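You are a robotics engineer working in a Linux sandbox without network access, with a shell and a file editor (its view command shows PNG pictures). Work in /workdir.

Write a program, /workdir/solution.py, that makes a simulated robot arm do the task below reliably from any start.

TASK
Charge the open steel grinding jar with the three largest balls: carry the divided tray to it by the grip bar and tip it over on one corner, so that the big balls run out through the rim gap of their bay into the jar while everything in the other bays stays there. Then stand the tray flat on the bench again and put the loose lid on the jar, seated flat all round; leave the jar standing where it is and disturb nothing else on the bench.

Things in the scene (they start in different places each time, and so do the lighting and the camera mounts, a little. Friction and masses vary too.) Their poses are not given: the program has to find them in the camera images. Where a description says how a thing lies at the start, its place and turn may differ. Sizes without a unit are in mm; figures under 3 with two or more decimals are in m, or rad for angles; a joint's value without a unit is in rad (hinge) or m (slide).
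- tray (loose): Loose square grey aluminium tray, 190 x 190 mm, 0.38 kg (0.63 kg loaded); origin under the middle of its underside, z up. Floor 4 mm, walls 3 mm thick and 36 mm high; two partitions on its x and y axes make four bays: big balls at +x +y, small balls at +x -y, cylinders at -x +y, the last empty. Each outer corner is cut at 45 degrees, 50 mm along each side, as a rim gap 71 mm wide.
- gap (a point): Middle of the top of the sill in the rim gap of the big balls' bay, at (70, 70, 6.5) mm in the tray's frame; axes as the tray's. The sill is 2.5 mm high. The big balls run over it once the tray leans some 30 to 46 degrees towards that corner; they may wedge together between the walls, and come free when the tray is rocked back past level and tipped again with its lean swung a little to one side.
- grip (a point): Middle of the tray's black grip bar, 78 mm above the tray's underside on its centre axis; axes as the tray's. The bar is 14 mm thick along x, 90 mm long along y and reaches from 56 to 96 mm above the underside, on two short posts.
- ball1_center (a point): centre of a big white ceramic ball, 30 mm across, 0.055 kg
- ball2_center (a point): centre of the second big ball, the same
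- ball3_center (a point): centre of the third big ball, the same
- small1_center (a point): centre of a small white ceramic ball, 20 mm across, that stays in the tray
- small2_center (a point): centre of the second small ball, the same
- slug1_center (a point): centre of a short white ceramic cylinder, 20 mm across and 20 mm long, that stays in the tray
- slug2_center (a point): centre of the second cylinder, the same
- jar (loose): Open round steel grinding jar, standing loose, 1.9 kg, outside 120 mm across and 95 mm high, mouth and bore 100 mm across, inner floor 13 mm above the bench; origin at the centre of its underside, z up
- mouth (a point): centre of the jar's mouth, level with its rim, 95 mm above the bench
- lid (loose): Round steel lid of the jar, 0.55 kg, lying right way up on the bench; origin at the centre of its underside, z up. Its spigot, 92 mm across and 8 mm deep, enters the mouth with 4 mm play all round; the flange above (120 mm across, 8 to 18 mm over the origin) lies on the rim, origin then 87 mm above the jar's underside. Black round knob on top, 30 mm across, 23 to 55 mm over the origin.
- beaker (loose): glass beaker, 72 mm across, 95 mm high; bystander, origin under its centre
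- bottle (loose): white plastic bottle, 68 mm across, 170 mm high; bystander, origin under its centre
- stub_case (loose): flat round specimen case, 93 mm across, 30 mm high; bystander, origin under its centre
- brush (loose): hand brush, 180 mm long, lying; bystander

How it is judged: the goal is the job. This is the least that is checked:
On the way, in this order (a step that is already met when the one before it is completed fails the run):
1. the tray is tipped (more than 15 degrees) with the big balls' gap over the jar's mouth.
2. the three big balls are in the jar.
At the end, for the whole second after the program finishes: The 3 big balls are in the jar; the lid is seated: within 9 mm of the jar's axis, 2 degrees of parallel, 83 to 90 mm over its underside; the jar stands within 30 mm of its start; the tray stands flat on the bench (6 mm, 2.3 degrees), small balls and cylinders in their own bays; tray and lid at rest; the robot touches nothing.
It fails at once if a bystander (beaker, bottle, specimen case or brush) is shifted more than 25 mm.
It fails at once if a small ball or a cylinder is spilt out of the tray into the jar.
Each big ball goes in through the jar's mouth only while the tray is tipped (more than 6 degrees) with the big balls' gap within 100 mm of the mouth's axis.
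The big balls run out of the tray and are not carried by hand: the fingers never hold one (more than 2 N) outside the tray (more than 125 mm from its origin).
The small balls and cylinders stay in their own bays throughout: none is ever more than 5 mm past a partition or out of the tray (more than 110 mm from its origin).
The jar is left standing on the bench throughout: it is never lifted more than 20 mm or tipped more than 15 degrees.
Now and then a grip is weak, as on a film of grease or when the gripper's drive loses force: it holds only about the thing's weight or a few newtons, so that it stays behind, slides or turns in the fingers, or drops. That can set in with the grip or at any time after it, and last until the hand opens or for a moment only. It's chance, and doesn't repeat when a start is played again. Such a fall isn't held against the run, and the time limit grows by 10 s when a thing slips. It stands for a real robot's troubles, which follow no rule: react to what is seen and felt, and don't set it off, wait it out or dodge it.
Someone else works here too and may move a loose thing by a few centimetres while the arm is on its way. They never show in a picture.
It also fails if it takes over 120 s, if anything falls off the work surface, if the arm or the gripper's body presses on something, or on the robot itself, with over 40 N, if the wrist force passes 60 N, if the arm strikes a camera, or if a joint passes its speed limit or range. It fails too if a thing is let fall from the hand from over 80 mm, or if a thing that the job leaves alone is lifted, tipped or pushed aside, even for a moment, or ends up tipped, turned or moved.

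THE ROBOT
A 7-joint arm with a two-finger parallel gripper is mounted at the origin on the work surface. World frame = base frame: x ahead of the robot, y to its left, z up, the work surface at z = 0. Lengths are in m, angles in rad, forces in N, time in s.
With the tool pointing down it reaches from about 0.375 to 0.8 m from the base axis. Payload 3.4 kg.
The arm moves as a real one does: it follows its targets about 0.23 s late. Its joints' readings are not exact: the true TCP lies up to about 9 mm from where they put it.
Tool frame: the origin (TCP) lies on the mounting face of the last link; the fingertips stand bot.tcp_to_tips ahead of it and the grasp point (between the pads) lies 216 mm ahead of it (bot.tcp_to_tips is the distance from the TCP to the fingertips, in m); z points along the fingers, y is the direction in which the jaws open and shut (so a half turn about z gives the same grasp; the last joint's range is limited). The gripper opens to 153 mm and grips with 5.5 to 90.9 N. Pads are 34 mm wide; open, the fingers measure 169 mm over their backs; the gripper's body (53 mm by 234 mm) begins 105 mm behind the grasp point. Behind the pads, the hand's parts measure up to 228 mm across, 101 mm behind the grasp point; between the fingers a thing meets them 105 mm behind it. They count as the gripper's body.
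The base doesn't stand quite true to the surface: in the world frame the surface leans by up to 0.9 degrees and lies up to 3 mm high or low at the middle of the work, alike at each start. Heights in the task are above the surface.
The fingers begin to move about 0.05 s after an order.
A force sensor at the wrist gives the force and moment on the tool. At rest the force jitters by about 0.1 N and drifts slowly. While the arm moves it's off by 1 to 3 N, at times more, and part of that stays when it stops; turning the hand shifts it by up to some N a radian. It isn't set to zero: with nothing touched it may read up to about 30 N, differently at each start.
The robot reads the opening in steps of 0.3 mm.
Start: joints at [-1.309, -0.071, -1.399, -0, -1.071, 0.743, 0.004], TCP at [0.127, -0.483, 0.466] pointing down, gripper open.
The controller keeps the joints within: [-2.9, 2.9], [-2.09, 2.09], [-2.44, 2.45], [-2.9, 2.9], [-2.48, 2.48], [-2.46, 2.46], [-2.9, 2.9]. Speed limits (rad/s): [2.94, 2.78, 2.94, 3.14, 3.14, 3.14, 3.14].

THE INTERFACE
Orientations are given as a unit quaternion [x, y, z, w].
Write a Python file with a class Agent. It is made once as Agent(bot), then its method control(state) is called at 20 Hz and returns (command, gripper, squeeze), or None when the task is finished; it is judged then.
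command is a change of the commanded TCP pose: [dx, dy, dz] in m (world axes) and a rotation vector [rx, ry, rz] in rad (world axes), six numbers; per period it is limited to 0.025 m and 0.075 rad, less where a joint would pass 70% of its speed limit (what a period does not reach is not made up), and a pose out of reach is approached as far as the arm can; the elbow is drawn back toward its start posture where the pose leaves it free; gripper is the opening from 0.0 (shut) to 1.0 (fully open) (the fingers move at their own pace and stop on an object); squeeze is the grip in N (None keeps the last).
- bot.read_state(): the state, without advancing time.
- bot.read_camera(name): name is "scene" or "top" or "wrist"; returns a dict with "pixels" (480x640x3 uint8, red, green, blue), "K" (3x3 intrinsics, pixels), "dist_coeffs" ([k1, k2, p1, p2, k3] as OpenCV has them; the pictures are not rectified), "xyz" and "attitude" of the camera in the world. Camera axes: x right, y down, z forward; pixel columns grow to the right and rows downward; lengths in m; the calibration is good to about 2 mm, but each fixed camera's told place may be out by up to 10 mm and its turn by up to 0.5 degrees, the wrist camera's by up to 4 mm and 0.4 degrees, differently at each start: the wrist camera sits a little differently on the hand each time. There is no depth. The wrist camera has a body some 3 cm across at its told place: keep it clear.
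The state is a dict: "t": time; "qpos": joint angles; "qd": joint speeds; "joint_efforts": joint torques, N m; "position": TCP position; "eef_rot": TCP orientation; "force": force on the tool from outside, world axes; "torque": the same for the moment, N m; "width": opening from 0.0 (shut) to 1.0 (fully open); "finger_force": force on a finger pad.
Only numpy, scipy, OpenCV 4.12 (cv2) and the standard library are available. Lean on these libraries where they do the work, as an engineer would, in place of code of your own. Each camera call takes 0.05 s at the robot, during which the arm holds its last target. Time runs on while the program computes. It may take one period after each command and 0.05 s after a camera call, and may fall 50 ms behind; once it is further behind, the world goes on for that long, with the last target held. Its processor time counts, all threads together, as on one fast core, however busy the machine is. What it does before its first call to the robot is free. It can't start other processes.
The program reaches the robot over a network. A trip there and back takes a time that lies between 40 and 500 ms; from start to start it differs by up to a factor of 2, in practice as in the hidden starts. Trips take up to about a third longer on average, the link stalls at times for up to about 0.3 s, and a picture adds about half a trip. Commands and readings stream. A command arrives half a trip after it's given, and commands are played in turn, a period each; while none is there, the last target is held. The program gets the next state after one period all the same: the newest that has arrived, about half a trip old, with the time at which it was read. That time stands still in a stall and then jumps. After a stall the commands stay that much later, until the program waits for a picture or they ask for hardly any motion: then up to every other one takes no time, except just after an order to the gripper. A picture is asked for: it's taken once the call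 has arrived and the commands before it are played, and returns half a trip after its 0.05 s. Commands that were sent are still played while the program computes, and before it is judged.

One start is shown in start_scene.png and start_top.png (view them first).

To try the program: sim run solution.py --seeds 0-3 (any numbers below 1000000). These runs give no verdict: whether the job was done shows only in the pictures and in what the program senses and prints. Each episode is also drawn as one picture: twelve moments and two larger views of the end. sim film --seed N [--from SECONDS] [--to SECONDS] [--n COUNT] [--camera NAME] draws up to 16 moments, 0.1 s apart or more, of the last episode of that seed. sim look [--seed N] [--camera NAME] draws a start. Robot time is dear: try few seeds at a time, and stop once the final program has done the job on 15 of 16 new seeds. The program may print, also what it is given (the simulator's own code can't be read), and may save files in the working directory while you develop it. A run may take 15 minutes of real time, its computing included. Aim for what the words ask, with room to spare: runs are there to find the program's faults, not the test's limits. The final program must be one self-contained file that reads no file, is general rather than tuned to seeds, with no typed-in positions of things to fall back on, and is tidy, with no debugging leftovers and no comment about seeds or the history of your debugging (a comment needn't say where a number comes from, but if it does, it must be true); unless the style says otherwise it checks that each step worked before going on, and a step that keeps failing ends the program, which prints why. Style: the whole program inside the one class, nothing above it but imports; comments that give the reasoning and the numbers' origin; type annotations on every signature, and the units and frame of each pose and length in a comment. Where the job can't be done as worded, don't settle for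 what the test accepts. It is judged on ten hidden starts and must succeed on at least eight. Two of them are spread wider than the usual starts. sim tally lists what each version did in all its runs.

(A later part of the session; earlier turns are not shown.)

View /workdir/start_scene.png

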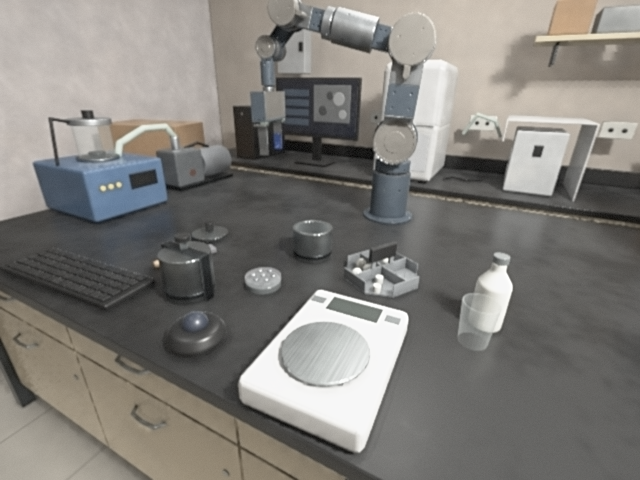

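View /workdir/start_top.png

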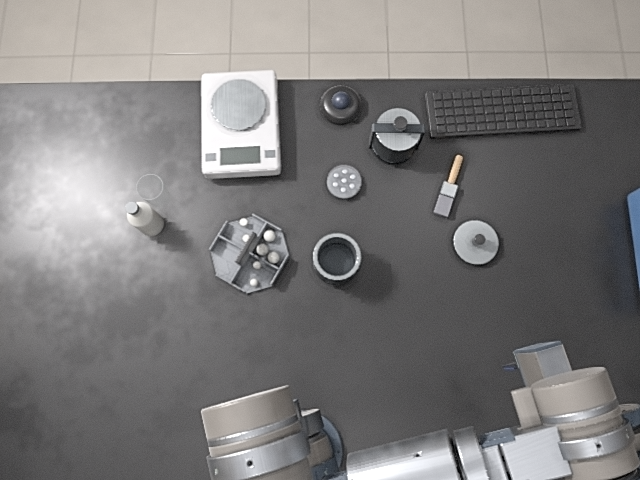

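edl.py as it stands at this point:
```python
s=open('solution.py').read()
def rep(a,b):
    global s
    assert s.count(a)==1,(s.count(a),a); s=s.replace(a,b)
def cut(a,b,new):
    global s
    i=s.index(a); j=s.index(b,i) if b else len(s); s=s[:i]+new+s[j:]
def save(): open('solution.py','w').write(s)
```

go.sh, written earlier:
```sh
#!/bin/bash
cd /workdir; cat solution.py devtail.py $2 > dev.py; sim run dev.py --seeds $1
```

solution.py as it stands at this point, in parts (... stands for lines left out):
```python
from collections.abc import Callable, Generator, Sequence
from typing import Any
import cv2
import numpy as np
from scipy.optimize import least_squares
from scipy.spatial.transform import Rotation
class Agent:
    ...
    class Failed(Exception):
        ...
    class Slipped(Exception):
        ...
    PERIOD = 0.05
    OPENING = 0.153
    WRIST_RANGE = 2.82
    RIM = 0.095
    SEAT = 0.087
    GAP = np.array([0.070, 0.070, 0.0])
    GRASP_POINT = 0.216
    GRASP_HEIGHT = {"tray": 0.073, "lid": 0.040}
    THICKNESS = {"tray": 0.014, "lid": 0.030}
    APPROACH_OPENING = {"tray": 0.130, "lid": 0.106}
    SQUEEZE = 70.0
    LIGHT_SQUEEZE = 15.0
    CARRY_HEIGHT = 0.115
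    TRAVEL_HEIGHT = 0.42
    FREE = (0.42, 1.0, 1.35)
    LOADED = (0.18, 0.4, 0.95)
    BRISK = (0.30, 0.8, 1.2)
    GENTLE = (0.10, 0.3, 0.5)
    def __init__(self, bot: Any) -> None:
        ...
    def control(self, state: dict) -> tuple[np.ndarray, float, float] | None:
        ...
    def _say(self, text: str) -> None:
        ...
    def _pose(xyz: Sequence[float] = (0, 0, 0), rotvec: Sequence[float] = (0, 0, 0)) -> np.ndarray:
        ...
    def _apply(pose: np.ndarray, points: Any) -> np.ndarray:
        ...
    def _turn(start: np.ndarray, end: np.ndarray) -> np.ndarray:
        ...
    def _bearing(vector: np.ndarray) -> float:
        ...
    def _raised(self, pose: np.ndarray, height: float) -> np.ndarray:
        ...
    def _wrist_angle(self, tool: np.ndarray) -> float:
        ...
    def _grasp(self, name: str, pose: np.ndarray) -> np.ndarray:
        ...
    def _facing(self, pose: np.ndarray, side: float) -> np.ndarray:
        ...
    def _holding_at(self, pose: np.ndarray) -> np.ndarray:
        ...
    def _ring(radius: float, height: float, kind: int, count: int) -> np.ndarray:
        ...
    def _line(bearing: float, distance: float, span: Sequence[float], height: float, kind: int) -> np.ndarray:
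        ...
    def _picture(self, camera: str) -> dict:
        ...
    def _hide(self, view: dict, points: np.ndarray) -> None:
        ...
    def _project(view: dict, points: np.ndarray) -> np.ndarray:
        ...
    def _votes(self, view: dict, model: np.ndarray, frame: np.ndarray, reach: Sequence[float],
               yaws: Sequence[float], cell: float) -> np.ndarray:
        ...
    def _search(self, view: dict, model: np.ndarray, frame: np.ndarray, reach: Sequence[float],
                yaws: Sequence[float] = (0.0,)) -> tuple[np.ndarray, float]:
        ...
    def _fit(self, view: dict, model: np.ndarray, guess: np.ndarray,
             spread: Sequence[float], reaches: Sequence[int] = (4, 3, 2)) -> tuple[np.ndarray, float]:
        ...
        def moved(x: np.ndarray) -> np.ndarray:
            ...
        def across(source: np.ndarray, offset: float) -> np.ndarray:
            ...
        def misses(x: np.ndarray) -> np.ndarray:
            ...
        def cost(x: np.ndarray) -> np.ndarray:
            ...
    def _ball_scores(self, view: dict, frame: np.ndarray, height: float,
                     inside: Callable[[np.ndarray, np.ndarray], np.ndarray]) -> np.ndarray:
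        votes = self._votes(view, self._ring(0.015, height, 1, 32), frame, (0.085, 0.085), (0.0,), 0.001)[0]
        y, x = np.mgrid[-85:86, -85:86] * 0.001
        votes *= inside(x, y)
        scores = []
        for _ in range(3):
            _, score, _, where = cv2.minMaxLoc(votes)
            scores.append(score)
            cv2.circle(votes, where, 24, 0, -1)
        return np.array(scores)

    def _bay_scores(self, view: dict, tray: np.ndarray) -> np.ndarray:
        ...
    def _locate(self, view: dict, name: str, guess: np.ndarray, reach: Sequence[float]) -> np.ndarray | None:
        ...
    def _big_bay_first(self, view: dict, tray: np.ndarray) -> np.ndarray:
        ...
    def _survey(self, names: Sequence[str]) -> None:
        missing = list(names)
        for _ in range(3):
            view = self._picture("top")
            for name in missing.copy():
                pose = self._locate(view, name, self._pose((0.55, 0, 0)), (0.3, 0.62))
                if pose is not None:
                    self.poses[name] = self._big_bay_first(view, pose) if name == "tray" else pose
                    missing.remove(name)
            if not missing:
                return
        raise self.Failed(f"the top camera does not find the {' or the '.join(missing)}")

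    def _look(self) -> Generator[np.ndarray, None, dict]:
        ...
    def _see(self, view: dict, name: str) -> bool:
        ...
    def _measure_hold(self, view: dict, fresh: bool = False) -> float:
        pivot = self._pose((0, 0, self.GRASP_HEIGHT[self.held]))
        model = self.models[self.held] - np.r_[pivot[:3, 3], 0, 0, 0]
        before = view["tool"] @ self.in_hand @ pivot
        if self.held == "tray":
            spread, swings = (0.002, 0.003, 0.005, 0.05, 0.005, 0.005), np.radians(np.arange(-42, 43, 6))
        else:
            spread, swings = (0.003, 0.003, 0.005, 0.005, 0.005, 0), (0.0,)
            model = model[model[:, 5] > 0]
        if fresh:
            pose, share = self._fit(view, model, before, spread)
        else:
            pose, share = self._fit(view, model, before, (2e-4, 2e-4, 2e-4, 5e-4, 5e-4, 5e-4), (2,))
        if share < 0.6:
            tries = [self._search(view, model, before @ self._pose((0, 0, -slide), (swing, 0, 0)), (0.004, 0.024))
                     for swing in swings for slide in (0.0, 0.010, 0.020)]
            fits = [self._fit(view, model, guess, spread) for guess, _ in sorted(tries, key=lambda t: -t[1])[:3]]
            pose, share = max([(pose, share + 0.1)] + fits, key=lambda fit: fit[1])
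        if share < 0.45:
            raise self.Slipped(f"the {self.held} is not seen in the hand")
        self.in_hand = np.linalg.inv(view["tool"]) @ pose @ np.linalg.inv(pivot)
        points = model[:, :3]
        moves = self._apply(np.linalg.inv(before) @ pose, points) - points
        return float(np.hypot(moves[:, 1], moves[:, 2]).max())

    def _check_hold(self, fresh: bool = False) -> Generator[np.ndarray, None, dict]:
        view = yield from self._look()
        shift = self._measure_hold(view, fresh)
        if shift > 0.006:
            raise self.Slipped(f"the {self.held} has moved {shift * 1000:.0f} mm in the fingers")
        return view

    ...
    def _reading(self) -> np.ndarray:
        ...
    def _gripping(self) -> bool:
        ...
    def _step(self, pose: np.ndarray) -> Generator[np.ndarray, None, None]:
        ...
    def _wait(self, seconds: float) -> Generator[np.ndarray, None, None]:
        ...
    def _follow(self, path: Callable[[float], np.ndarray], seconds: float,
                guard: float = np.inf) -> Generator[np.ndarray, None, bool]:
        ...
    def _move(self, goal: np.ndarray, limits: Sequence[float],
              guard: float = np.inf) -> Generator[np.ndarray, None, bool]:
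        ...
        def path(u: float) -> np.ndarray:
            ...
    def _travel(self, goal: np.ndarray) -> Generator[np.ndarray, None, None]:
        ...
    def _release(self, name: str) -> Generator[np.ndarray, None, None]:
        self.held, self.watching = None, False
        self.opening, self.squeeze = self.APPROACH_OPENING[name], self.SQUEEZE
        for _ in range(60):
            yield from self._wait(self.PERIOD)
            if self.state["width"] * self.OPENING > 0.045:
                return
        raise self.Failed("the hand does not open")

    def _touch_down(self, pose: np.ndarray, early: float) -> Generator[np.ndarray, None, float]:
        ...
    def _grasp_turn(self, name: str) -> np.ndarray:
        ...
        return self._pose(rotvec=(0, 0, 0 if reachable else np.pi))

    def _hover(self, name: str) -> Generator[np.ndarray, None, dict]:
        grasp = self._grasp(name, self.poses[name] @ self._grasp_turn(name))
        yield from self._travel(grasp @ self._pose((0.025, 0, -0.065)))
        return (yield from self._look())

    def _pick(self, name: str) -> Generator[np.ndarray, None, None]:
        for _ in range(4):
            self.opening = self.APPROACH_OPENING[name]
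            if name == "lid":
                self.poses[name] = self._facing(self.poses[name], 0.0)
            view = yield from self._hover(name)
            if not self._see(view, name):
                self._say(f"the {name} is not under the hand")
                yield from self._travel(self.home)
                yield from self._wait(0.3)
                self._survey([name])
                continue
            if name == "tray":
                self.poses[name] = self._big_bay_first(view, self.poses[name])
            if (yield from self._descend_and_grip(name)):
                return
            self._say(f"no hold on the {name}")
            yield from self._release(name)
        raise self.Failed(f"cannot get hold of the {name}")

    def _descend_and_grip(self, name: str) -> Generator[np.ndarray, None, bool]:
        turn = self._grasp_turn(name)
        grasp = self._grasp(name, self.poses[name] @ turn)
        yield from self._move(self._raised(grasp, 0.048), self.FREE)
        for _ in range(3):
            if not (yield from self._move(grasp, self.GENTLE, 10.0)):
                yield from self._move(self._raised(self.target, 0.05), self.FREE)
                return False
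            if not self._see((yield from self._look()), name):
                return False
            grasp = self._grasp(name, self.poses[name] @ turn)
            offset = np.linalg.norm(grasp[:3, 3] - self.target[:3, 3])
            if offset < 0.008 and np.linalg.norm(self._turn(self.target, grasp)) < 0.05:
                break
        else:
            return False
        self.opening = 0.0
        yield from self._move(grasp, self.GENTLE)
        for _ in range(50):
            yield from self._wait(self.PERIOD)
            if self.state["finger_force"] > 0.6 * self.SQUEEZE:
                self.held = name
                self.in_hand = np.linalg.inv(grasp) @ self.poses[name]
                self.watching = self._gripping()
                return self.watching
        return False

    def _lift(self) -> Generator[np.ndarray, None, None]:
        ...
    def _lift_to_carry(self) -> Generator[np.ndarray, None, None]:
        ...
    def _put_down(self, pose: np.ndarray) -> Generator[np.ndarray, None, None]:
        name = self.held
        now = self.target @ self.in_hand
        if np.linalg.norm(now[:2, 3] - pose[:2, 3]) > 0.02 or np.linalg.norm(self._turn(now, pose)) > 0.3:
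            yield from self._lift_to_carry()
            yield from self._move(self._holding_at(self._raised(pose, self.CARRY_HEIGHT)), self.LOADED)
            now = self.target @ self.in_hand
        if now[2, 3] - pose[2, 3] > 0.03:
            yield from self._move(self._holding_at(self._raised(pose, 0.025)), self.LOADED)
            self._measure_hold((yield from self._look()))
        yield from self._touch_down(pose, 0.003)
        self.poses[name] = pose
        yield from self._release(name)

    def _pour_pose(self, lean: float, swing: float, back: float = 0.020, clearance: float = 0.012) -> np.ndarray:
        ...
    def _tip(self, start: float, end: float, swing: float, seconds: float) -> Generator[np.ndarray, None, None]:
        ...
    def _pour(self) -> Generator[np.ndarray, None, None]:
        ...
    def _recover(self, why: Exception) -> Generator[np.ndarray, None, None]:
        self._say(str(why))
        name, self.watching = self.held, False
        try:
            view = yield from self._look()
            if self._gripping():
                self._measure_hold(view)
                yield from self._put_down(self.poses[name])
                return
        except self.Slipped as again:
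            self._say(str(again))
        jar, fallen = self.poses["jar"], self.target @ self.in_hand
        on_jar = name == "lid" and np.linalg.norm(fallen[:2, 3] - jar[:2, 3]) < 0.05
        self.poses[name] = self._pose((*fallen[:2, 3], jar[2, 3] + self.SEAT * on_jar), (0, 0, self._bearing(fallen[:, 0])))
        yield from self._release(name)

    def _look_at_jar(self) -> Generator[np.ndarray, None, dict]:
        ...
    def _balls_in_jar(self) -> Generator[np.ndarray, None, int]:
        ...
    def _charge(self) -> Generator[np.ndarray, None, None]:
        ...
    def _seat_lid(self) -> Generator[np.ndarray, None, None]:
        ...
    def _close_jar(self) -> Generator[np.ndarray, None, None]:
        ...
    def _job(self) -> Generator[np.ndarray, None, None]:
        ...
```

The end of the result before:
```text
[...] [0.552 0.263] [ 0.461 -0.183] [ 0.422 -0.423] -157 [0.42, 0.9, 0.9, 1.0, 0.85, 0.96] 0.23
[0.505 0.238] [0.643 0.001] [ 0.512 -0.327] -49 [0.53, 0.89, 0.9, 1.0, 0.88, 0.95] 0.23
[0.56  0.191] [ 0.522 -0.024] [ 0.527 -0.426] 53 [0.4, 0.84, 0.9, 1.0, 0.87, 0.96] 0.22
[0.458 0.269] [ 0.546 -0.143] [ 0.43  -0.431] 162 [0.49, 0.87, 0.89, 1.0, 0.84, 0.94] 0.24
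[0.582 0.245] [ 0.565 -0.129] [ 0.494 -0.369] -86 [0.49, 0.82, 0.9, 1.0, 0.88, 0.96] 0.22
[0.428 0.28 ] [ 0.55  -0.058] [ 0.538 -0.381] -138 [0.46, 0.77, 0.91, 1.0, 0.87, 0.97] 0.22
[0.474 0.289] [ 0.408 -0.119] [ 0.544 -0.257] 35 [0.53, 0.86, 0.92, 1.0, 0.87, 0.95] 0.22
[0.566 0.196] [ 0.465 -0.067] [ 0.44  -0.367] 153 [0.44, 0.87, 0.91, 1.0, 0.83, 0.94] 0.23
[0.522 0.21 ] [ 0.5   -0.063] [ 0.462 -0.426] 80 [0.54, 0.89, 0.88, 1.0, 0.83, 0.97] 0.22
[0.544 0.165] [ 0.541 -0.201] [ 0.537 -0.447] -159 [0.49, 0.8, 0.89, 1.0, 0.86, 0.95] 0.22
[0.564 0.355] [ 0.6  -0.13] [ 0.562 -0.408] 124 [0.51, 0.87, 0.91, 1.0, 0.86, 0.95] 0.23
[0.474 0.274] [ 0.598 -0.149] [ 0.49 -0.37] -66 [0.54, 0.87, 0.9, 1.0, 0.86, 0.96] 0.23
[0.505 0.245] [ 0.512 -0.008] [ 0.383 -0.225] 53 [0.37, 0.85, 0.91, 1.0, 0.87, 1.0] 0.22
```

```bash
cd /workdir; sed -i 's/if shift > 0.006:/if shift > (0.005 if fresh else 0.008):/' solution.py; ./go.sh 1-2; python3 show.py -2;  cp m.png m2.png; python3 show.py -1
```

View /workdir/m.png

View /workdir/tr.png

```text
seed 1: ran (68.73 s, 0.83 s of it while the program computed)
  peaks (forces smoothed over 0.04 s; joint_speed as a share of its limit): {'wrist_N': 16.39, 'joint_speed': 0.36}
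  printed:
      45.1 s  3 big balls are in the jar
      67.2 s  done
    log 1799222417593
seed 2: ran (98.01 s, 1.92 s of it while the program computed)
  peaks (forces smoothed over 0.04 s; joint_speed as a share of its limit): {'wrist_N': 15.42, 'joint_speed': 0.52}; upsets: ['lid was moved 19 mm at 77.2 s']
  printed:
      26.2 s  the grip on the tray has gone weak
      35.1 s  the grip on the tray has gone weak
      74.9 s  3 big balls are in the jar
      96.5 s  done
    log 1799222417565
seed 1 drawn, picture: /workdir/pics/film_24_1.png
seed 2 drawn, picture: /workdir/pics/film_24_2.png
2 run
   0.6 #1 locate tray [479.2, 180.4, 0.6, 33.9] q0.89
   0.6 #1 balls [0.83 0.83 0.78]
   0.6 #1 locate jar [638.3, -59.7, -0.1, 0.0] q1.00
   0.6 #1 locate lid [509.0, -456.3, 0.3, 0.0] q1.00
   5.2 #2 locate tray [476.2, 174.8, 2.9, 123.9] q0.94
   5.2 #2 balls [0.88 0.85 0.85]
   7.5 #3 locate tray [475.6, 175.4, 2.6, 123.9] q0.97
   9.8 #4 hold tray shift 1.3 q0.98 p[2.7 0.2 0.9] r[ -0.3  -0.3 179.8]
  15.6 #5 hold tray shift 0.0 q0.99 p[2.8 0.3 0.9] r[ -0.3  -0.3 179.8]
  17.5 #5 touch 9.452250407021578e-05
  22.8 #6 locate tray [468.3, 177.8, 2.9, -146.1] q0.94
  22.8 #6 balls [0.73 0.66 0.54]
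  25.1 #7 locate tray [468.1, 177.7, 2.8, -146.0] q0.90
  26.2 #7 SAY the grip on the tray has gone weak
  27.0 #8 hold tray shift 2.1 q0.87 p[ 2.5  0.2 -1.7] r[ 0.2  0.  -0.1]
  29.4 #8 touch -0.0002299890118137582
  31.6 #9 locate tray [469.3, 178.1, 2.9, -146.1] q0.92
  31.6 #9 balls [0.89 0.87 0.85]
  33.9 #10 locate tray [469.2, 178.0, 2.8, -146.1] q0.88
  35.1 #10 SAY the grip on the tray has gone weak
  35.9 #11 hold tray shift 4.6 q0.86 p[ 2.5  0.4 -3.9] r[ 0.4  0.  -0.2]
  38.2 #11 touch -0.00021406256272915591
  40.5 #12 locate tray [469.9, 178.0, 2.9, -146.1] q0.90
  40.5 #12 balls [0.81 0.8  0.67]
  40.5 #12 balls [0.55 0.39 0.31]
  42.8 #13 locate tray [469.7, 177.9, 2.8, -146.0] q0.81
  45.1 #14 hold tray shift 0.6 q0.87 p[2.6 0.1 0.2] r[ 0.2 -0.  -0.1]
  48.6 #15 hold tray shift 0.0 q0.95 p[2.5 0.2 0.2] r[ 0.2 -0.  -0.1]
  48.6 #15 locate jar [630.7, -62.8, 1.4, 0.0] q1.00
  55.6 #16 hold tray shift 0.1 q0.72 p[2.4 0.  0.1] r[ 0.2 -0.  -0.1]
  55.6 #16 locate jar [629.4, -63.8, 0.3, 0.0] q0.97
  59.5 #17 hold tray shift 0.3 q0.61 p[2.5 0.3 0.1] r[ 0.2 -0.  -0.2]
  59.5 #17 balls [0.3  0.29 0.26]
  66.4 #18 hold tray shift 0.3 q0.95 p[2.7 0.5 0.3] r[ 0.3 -0.  -0.2]
  68.4 #18 touch -0.0003220870194048375
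  70.7 #19 locate tray [469.8, 178.0, 2.9, -146.0] q0.93
  74.9 #20 locate jar [637.3, -67.1, -0.5, -5.8] q1.00
  74.9 #20 balls [0.89 0.88 0.87]
  74.9 #20 SAY 3 big balls are in the jar
  79.0 #21 locate lid [517.1, -470.2, 2.0, -131.9] q0.89
  81.3 #22 locate lid [517.0, -468.9, 1.9, -131.9] q0.84
  83.2 #23 hold lid shift 2.0 q1.00 p[2.8 0.6 1.9] r[-0.  -0.1 -0. ]
  88.0 #24 hold lid shift 0.7 q0.95 p[2.9 0.6 1.2] r[-0.1 -0.1 -0. ]
  88.0 #24 locate jar [636.8, -66.8, -0.9, -6.0] q0.98
  89.6 #25 hold lid shift 0.1 q0.84 p[2.9 0.7 1.2] r[-0.1 -0.1 -0. ]
  94.0 #25 touch -0.000513595665488642
  96.5 #26 locate lid [637.5, -66.5, 85.1, -6.0] q0.91
  96.5 #26 SAY done
   0.8 #1 locate tray [443.6, 233.6, 0.3, -11.6] q0.87
   0.8 #1 balls [0.84 0.82 0.4 ]
   0.8 #1 locate jar [435.3, -134.3, -0.7, 0.0] q1.00
   0.8 #1 locate lid [444.4, -382.6, -0.3, 0.0] q0.95
   5.8 #2 locate tray [460.4, 219.5, 4.3, -11.4] q0.94
   5.8 #2 balls [0.86 0.85 0.5 ]
   8.2 #3 locate tray [460.2, 219.8, 3.7, -11.3] q0.93
  10.8 #4 hold tray shift 1.4 q0.98 p[-1.2  0.3  1.2] r[-0.1  0.   0.1]
  16.4 #5 hold tray shift 0.1 q0.92 p[-1.   0.2  1.2] r[-0.1  0.   0.1]
  16.4 #5 locate jar [451.5, -148.0, 3.2, 0.0] q0.98
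  23.7 #6 hold tray shift 0.1 q0.83 p[-1.   0.1  1.1] r[-0.1  0.   0.1]
  23.7 #6 locate jar [449.0, -150.7, 3.1, 0.0] q0.95
  27.8 #7 hold tray shift 3.3 q0.56 p[-1.9 -0.3 -0.9] r[ 0.3  0.6 -0.1]
  27.8 #7 balls [0.27 0.24 0.21]
  36.8 #8 hold tray shift 0.7 q0.66 p[-1.8  0.3 -0.4] r[ 0.3  0.6 -0.1]
  39.2 #8 touch -0.0013849753629194272
  41.8 #9 locate tray [460.5, 219.4, 4.0, -11.2] q0.95
  45.1 #10 locate jar [448.1, -155.4, 2.1, -18.5] q1.00
  45.1 #10 balls [0.85 0.82 0.8 ]
  45.1 #10 SAY 3 big balls are in the jar
  49.0 #11 locate lid [457.9, -402.5, 3.2, -130.7] q0.90
  51.5 #12 locate lid [457.5, -401.7, 3.8, -130.7] q0.91
  53.7 #13 hold lid shift 1.2 q1.00 p[-0.8  0.4  1. ] r[ 0.  -0.1 -0. ]
  58.4 #14 hold lid shift 0.4 q1.00 p[-1.   0.5  0.8] r[ 0.1 -0.2 -0. ]
  58.4 #14 locate jar [447.6, -155.1, 1.5, -19.1] q0.93
  60.2 #15 hold lid shift 0.2 q0.98 p[-1.   0.4  0.7] r[ 0.1 -0.2 -0. ]
  64.4 #15 touch 8.519494529873883e-05
  67.2 #16 locate lid [447.7, -154.9, 87.5, -19.1] q0.92
  67.2 #16 SAY done
```

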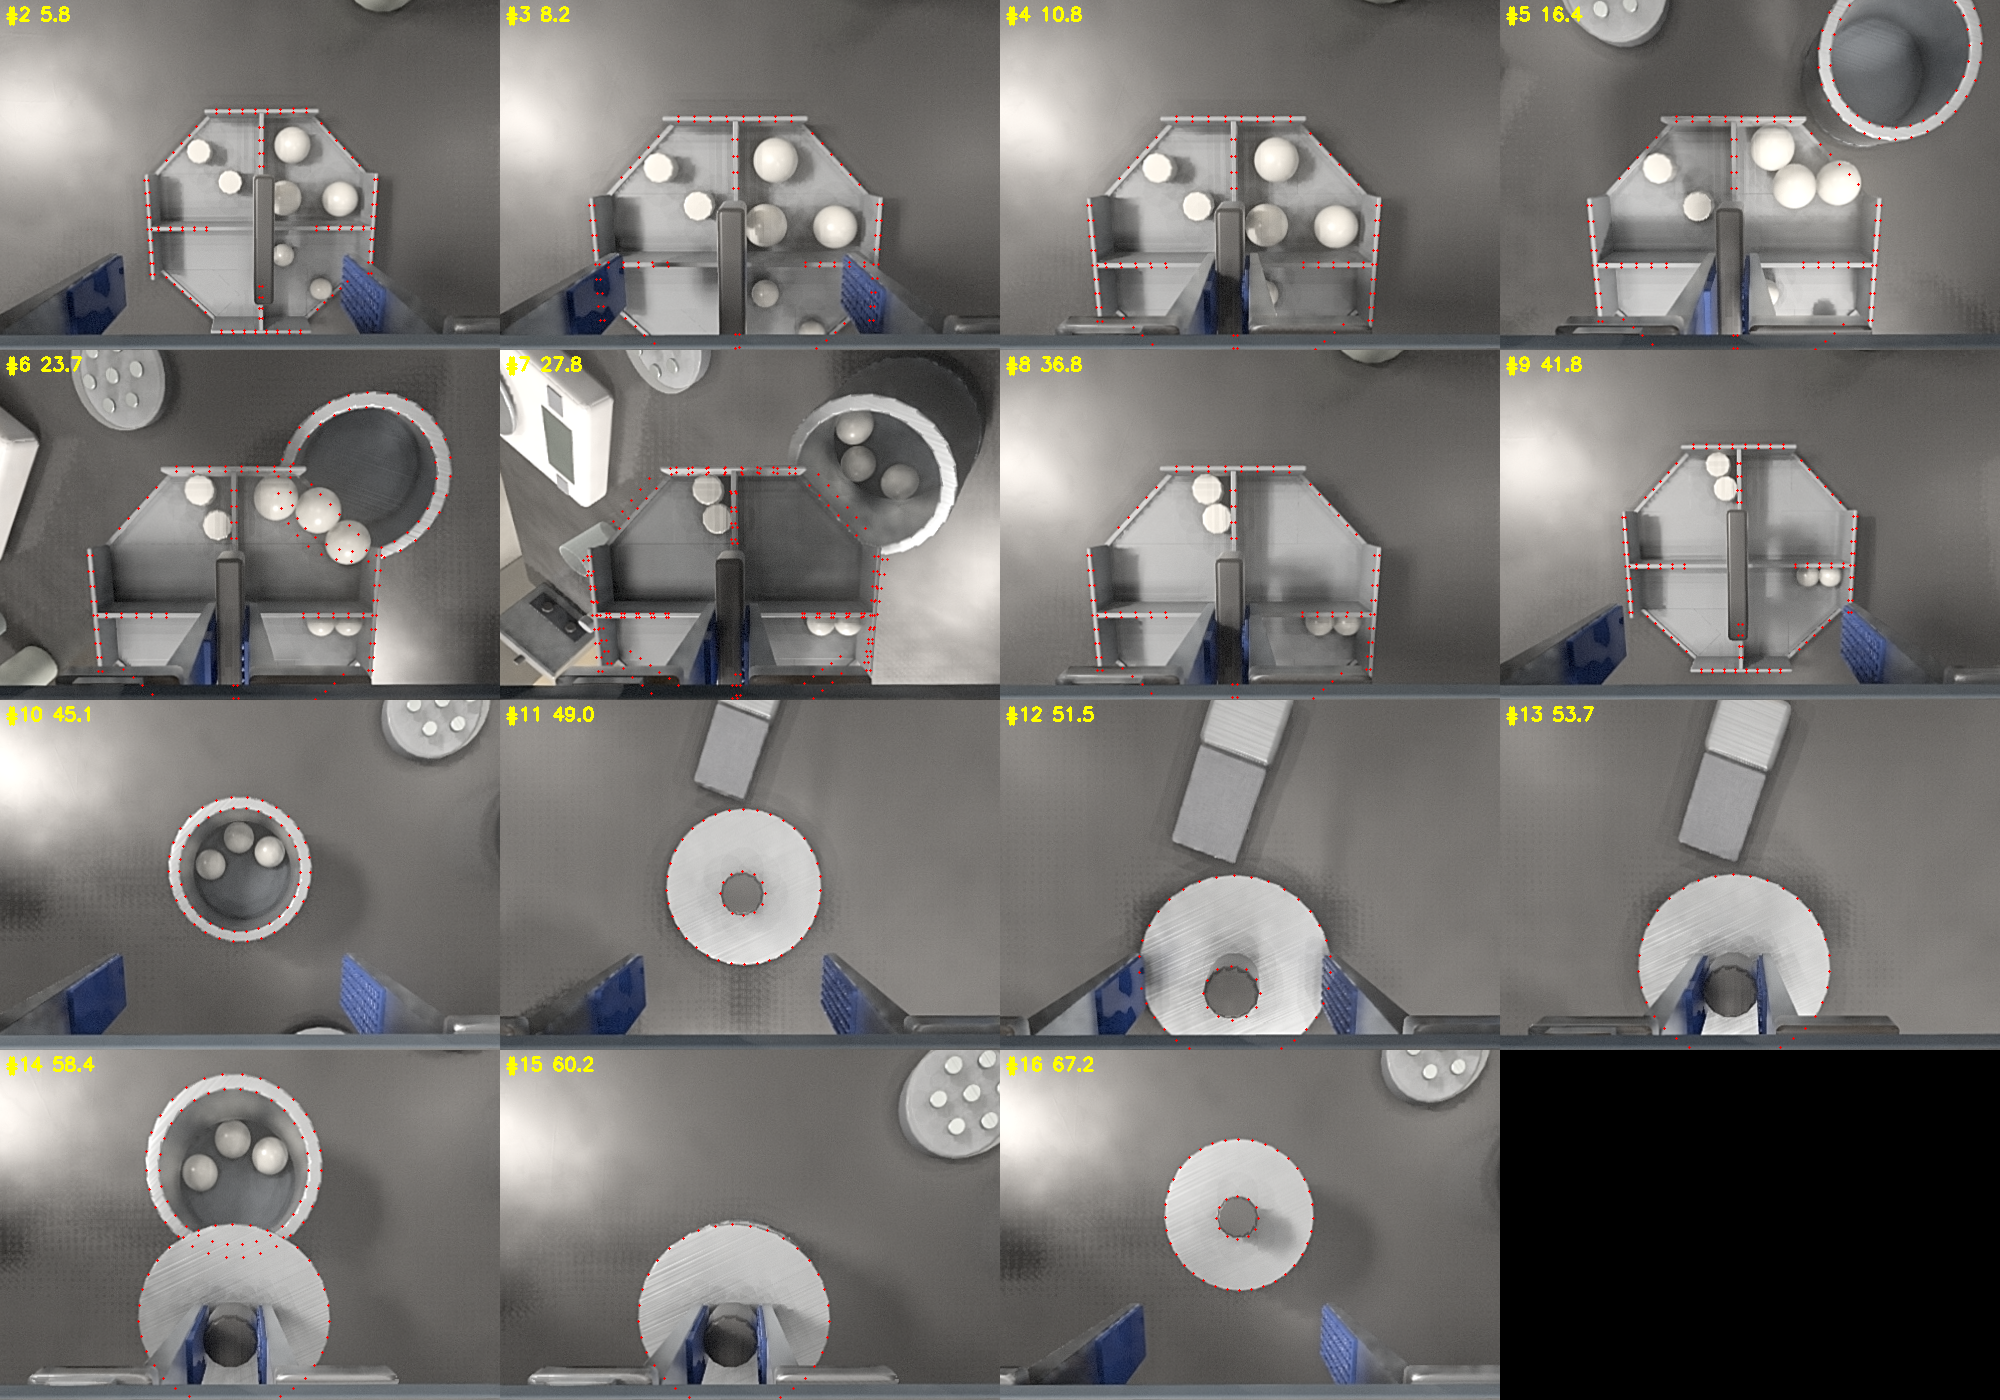

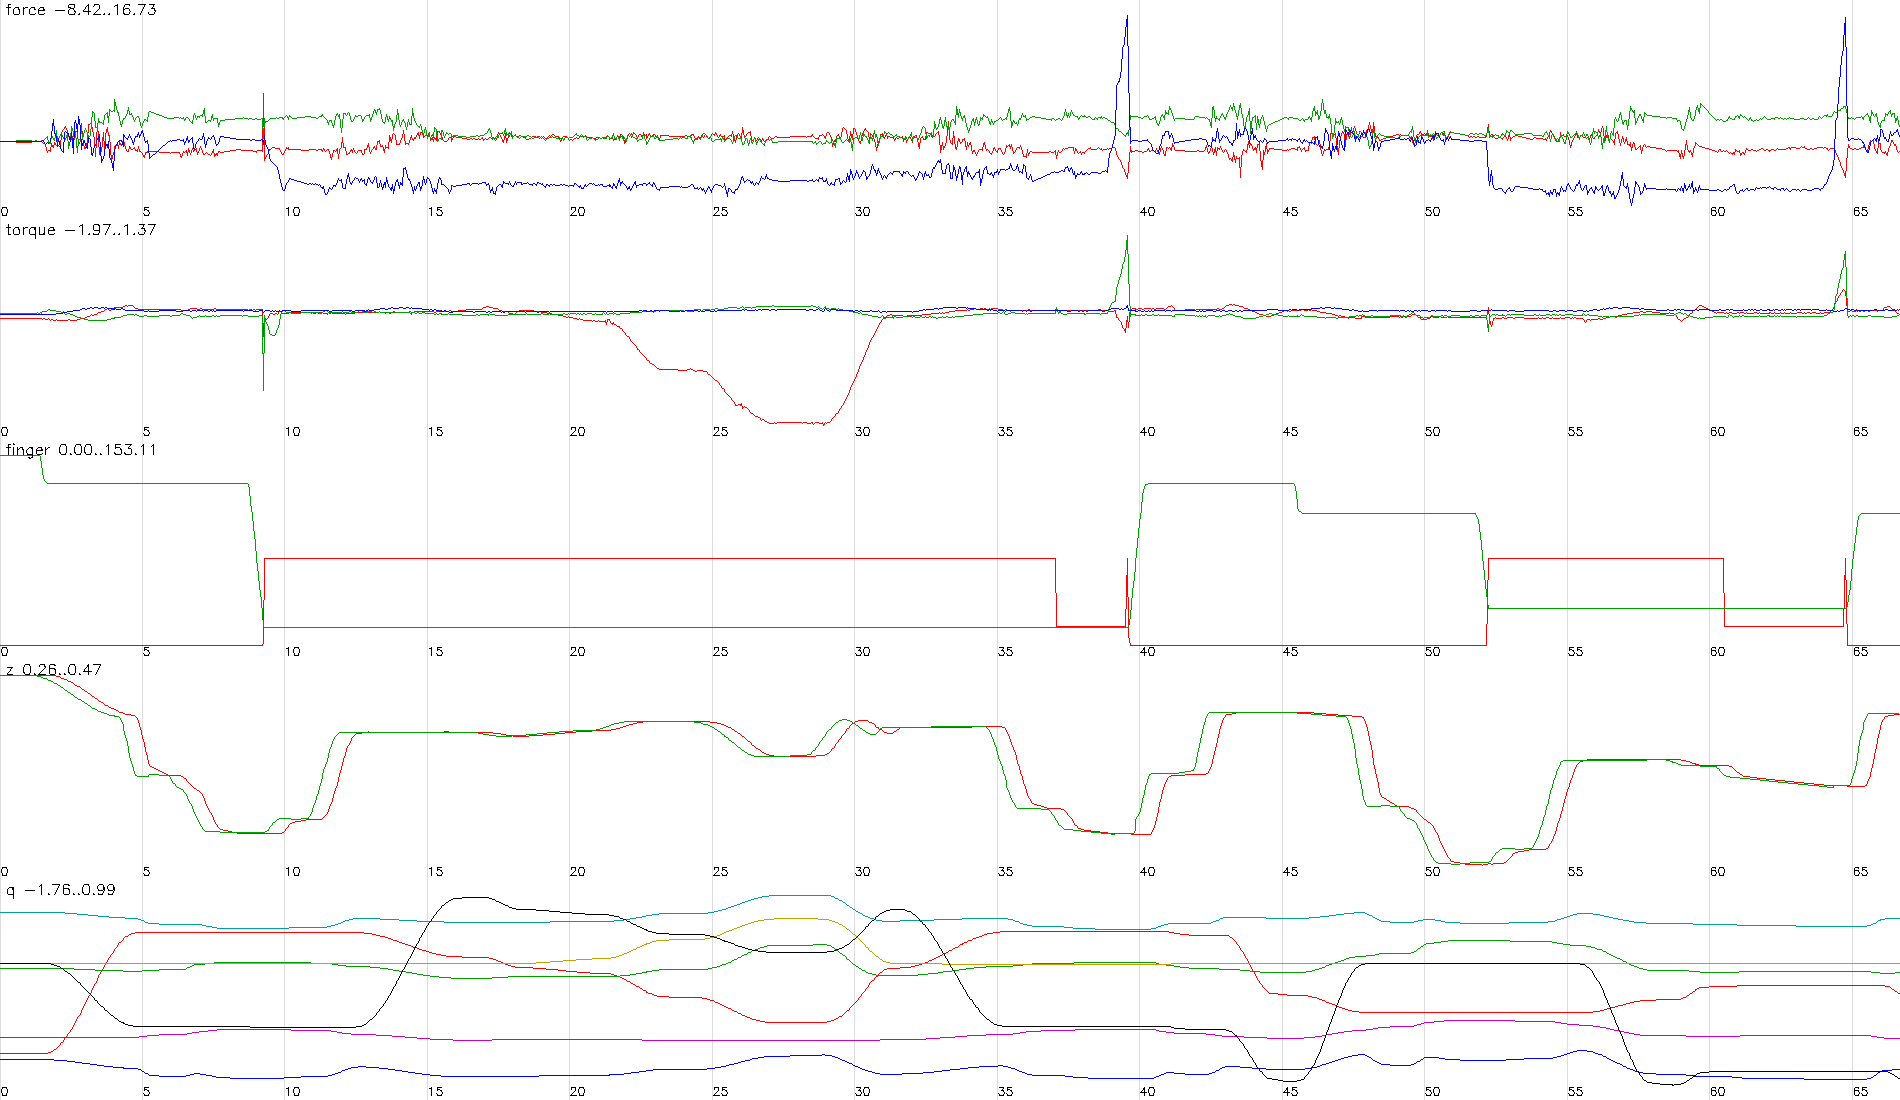

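```bash
cd /workdir; python3 - <<'E'
import pickle,numpy as np
np.set_printoptions(precision=1,suppress=True)
log,sh,l=pickle.load(open('d/run_1799222417565.pkl','rb'))
for a,b in((8.3,9.2),(25.8,26.6),(34.6,35.3),(43.5,44.2)):
    for s in log:
        if a<s['t']<b: print(round(s['t'],2),round(s['finger_force'],1),round(s['width']*153,1),s['force'],s['held'],round(s['position'][2],4),round(s['target'][2,3],4))
    print()
E
python3 show.py 1799222417565 2 3 4 6 7 8 15 16 17 19 20 21 >/dev/null
```

View /workdir/m.png

```text
8.33 0.0 28.6 [ -0.9  -2.2 -11.8] None 0.2906 0.2916
8.38 1.1 17.6 [ -5.8   4.  -11.5] None 0.2907 0.2916
8.44 70.0 13.9 [ -0.6  -1.9 -13.1] tray 0.2907 0.292
8.49 70.0 13.9 [  0.3  -2.  -13.5] tray 0.2907 0.2929
8.53 70.0 13.9 [  0.1  -1.8 -14.2] tray 0.2907 0.2943
8.59 70.0 13.9 [  0.3  -1.9 -14.3] tray 0.2907 0.2961
8.64 70.0 13.9 [  0.2  -2.  -14.5] tray 0.2907 0.2981
8.69 70.0 13.9 [  0.1  -2.  -14.7] tray 0.2907 0.3001
8.74 70.0 13.9 [  0.   -2.  -15.5] tray 0.2907 0.3021
8.79 70.0 13.9 [ -0.5  -2.3 -17.2] tray 0.2907 0.3039
8.84 70.0 13.9 [ -0.4  -2.2 -17.8] tray 0.2908 0.3053
8.88 70.0 13.9 [ -0.6  -2.  -19. ] tray 0.2909 0.3063
8.94 70.0 13.9 [ -1.1  -2.3 -19.4] tray 0.2915 0.3066
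8.98 70.0 13.9 [ -1.3  -2.5 -19.1] tray 0.2923 0.3066
9.03 70.0 13.9 [ -1.3  -2.3 -19.3] tray 0.2938 0.3066
9.09 70.0 13.9 [ -1.1  -2.6 -19. ] tray 0.296 0.3066
9.13 70.0 13.9 [ -0.7  -3.  -19.4] tray 0.2978 0.3066
9.19 70.0 13.9 [ -0.3  -2.  -19.2] tray 0.3002 0.3066

25.84 0.0 49.0 [ -0.2  -2.9 -11.9] None 0.2911 0.2918
25.89 0.0 37.8 [ -0.1  -3.  -11.9] None 0.2911 0.2918
25.93 0.0 28.6 [ -0.1  -3.  -11.8] None 0.2911 0.2918
25.99 0.1 15.7 [  0.8  -2.3 -11.6] None 0.2911 0.2918
26.04 70.0 13.9 [-0.5 -3.1 -9.9] tray 0.2911 0.2921
26.09 70.0 13.9 [-0.6 -3.1 -9.7] tray 0.2911 0.2931
26.14 70.0 13.9 [-0.6 -3.  -9.8] tray 0.2911 0.2945
26.18 70.0 13.9 [-0.2 -3.  -9.7] tray 0.2911 0.2963
26.24 24.9 13.9 [  0.1  -3.1 -10.8] tray 0.2911 0.2963
26.27 23.1 13.9 [  0.1  -3.  -10.9] tray 0.2911 0.2963
26.34 22.6 13.9 [  0.7  -2.9 -11.5] tray 0.2911 0.2963
26.39 22.6 13.9 [  1.3  -2.7 -12. ] tray 0.2911 0.2963
26.44 22.6 13.9 [  1.6  -2.4 -12.3] tray 0.2911 0.2963
26.48 22.6 13.9 [  1.5  -2.4 -13.9] tray 0.2911 0.2963
26.54 22.6 13.9 [  0.4  -3.  -14.4] tray 0.2914 0.2963
26.59 22.6 13.9 [  0.4  -2.8 -14.3] tray 0.2921 0.2963

34.61 0.0 71.0 [ -0.4  -2.9 -11.9] None 0.2913 0.2918
34.66 0.0 60.0 [ -0.3  -2.8 -12. ] None 0.2911 0.2918
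34.71 0.0 49.0 [ -0.4  -3.  -12.1] None 0.2909 0.2918
34.76 0.0 37.8 [ -0.4  -2.8 -12. ] None 0.2908 0.2918
34.8 0.0 28.6 [ -0.2  -3.  -11.9] None 0.2907 0.2918
34.85 1.0 17.6 [  5.5   0.6 -13.5] None 0.2908 0.2918
34.91 70.0 13.9 [ -0.4  -3.1 -12.9] tray 0.2908 0.2922
34.96 70.0 13.9 [ -0.5  -3.1 -12.5] tray 0.2908 0.2931
35.01 70.0 13.9 [ -0.6  -2.9 -12.7] tray 0.2908 0.2946
35.06 29.9 13.9 [ -0.6  -3.2 -13.5] tray 0.2908 0.2963
35.11 17.0 13.9 [ -0.3  -3.2 -13.7] tray 0.2908 0.2963
35.16 15.9 13.9 [ -0.3  -3.2 -13.5] tray 0.2908 0.2963
35.18 15.8 13.9 [ -0.3  -3.  -13.7] tray 0.2908 0.2963
35.24 15.8 13.9 [ -0.2  -3.1 -13.5] tray 0.2909 0.2963

43.53 0.0 60.0 [ -0.2  -2.9 -11.5] None 0.2912 0.2918
43.58 0.0 49.0 [ -0.1  -2.9 -11.6] None 0.2911 0.2918
43.63 0.0 37.8 [ -0.1  -2.8 -11.6] None 0.2911 0.2918
43.68 0.0 26.7 [ -0.2  -2.8 -11.6] None 0.2911 0.2918
43.73 0.0 15.7 [  0.8  -1.7 -10.9] None 0.2911 0.2918
43.77 70.0 13.9 [-1.2 -3.7 -8.4] tray 0.2911 0.2922
43.8 70.0 13.9 [-1.3 -3.4 -8.5] tray 0.2911 0.2931
43.8 70.0 13.9 [-1.3 -3.4 -8.5] tray 0.2911 0.2945
43.8 70.0 13.9 [-1.3 -3.4 -8.5] tray 0.2911 0.2963
43.8 70.0 13.9 [-1.3 -3.4 -8.5] tray 0.2911 0.2983
44.02 70.0 13.9 [-0.4 -3.  -9.4] tray 0.2911 0.3003
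44.08 70.0 13.9 [-0.3 -2.9 -9.5] tray 0.2911 0.3023
44.13 70.0 13.9 [-0.1 -2.9 -9.7] tray 0.2911 0.3041
44.17 70.0 13.9 [  0.3  -2.7 -10. ] tray 0.2911 0.3055
```

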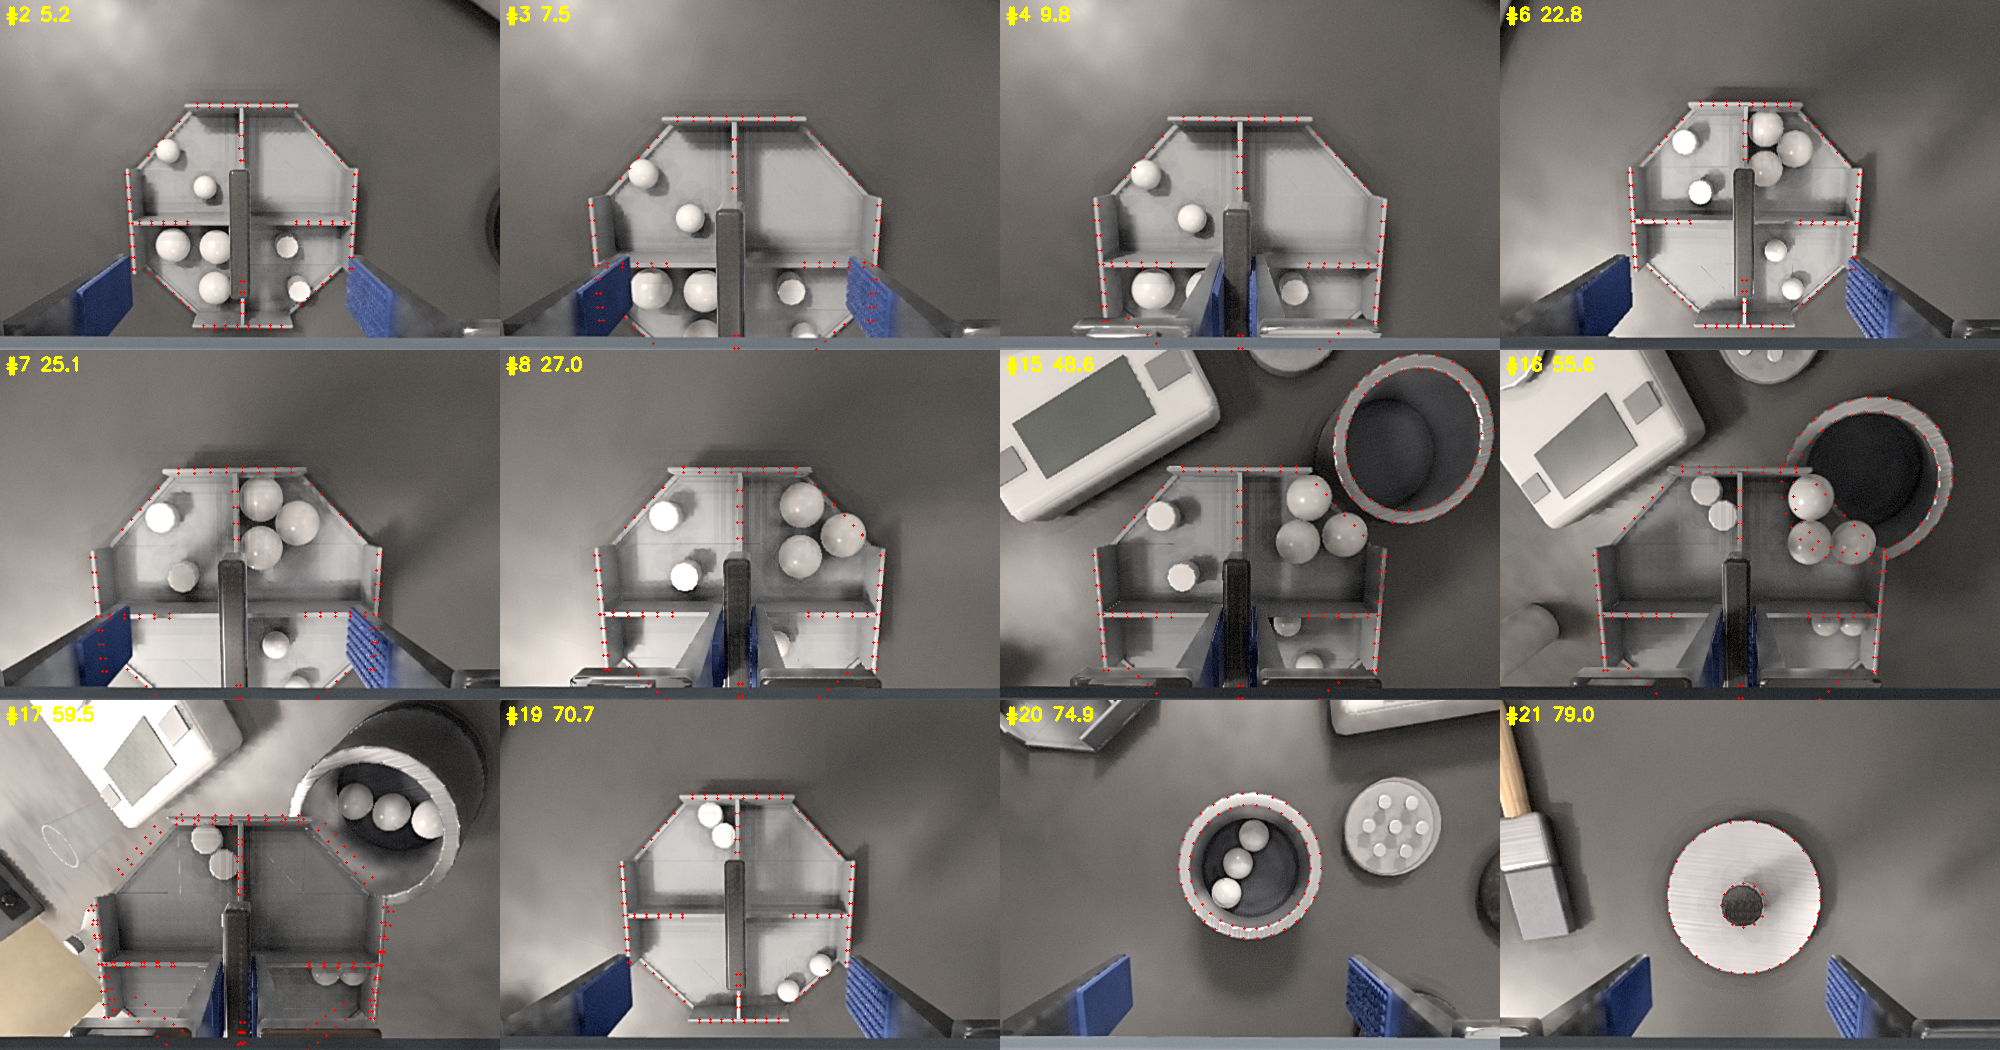

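```bash
cd /workdir; cat > ed3.py <<'E'
from edl import *
rep('''            pose, share = max([(pose, share + 0.1)] + fits, key=lambda fit: fit[1])
        if share < 0.45:
            raise self.Slipped(f"the {self.held} is not seen in the hand")
''','''            other, agreement = max(fits, key=lambda fit: fit[1])
            if agreement > max(share + 0.15, 0.45):
                pose = other
''')
rep('''        self.held, self.watching = None, False
        self.opening, self.squeeze = self.APPROACH_OPENING[name], self.SQUEEZE
''','''        self.held, self.watching, self.opening = None, False, self.APPROACH_OPENING[name]
''')
rep("        self.opening = 0.0\n","        self.opening, self.squeeze = 0.0, self.SQUEEZE\n")
cut('    def _pick','        for _ in range(3):\n            if not (yield from self._move(grasp','''    def _pick(self, name: str) -> Generator[np.ndarray, None, None]:
        for attempt in range(4):
            self.opening = self.APPROACH_OPENING[name]
            if name == "lid":
                self.poses[name] = self._facing(self.poses[name], 0.0)
            grasp = self._grasp(name, self.poses[name])
            if attempt or not np.allclose(grasp, self.target, atol=0.02):
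                view = yield from self._hover(name)
                if not self._see(view, name):
                    self._say(f"the {name} is not under the hand")
                    yield from self._travel(self.home)
                    yield from self._wait(0.3)
                    self._survey([name])
                    continue
                if name == "tray":
                    self.poses[name] = self._big_bay_first(view, self.poses[name])
                grasp = self._grasp(name, self.poses[name] @ self._grasp_turn(name))
                yield from self._move(self._raised(grasp, 0.048), self.FREE)
            if (yield from self._descend_and_grip(name)):
                return
            self._say(f"no hold on the {name}")
            yield from self._release(name)
        raise self.Failed(f"cannot get hold of the {name}")

    def _descend_and_grip(self, name: str) -> Generator[np.ndarray, None, bool]:
        turn = self._grasp_turn(name)
        grasp = self._grasp(name, self.poses[name] @ turn)
''')
cut('        if now[2, 3] - pose[2, 3] > 0.03','        yield from self._touch_down(pose, 0.003)','''        if now[2, 3] - pose[2, 3] > 0.04:
            yield from self._move(self._holding_at(self._raised(pose, 0.035)), self.LOADED)
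        self._measure_hold((yield from self._look()), fresh=True)
''')
cut('        try:\n            view = yield from self._look()\n            if self._gripping','        jar, fallen','''        if self._gripping():
            yield from self._put_down(self.poses[name])
            return
''')
save()
E
python3 ed3.py; ./go.sh 3-8
```

```text
seed 3: ran (75.8 s, 0.73 s of it while the program computed)
  peaks (forces smoothed over 0.04 s; joint_speed as a share of its limit): {'wrist_N': 15.91, 'joint_speed': 0.38}; upsets: ['lid was moved 25 mm at 2.5 s']
  printed:
       9.2 s  the grip on the tray has gone weak
      48.5 s  3 big balls are in the jar
      63.7 s  the lid stops 10 mm above its seat
      74.3 s  done
    log 1799222564073
seed 4: ran (71.26 s, 0.64 s of it while the program computed)
  peaks (forces smoothed over 0.04 s; joint_speed as a share of its limit): {'wrist_N': 13.58, 'joint_speed': 0.3}
  printed:
      47.7 s  3 big balls are in the jar
      69.8 s  done
    log 1799222564061
seed 5: ran (84.31 s, 1.12 s of it while the program computed)
  peaks (forces smoothed over 0.04 s; joint_speed as a share of its limit): {'wrist_N': 12.93, 'joint_speed': 0.54}
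  printed:
      61.0 s  3 big balls are in the jar
      82.8 s  done
    log 1799222564055
seed 6: ran (84.31 s, 0.59 s of it while the program computed)
  peaks (forces smoothed over 0.04 s; joint_speed as a share of its limit): {'wrist_N': 10.69, 'joint_speed': 0.35}
  printed:
      32.6 s  3 big balls are still in the tray: rocking it
      62.4 s  3 big balls are in the jar
      82.8 s  done
    log 1799222564246
seed 7: ran (61.93 s, 0.53 s of it while the program computed)
  peaks (forces smoothed over 0.04 s; joint_speed as a share of its limit): {'wrist_N': 14.19, 'joint_speed': 0.55}
  printed:
      40.5 s  3 big balls are in the jar
      60.5 s  done
    log 1799222628862
seed 8: ran (63.42 s, 0.59 s of it while the program computed)
  peaks (forces smoothed over 0.04 s; joint_speed as a share of its limit): {'wrist_N': 12.03, 'joint_speed': 0.47}; upsets: ['lid was moved 16 mm at 42.5 s']
  printed:
      39.8 s  3 big balls are in the jar
      62.0 s  done
    log 1799222639626
seed 3 drawn, picture: /workdir/pics/film_30_3.png
seed 4 drawn, picture: /workdir/pics/film_30_4.png
seed 5 drawn, picture: /workdir/pics/film_30_5.png
seed 6 drawn, picture: /workdir/pics/film_30_6.png
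seed 7 drawn, picture: /workdir/pics/film_30_7.png
seed 8 drawn, picture: /workdir/pics/film_30_8.png
6 run
```

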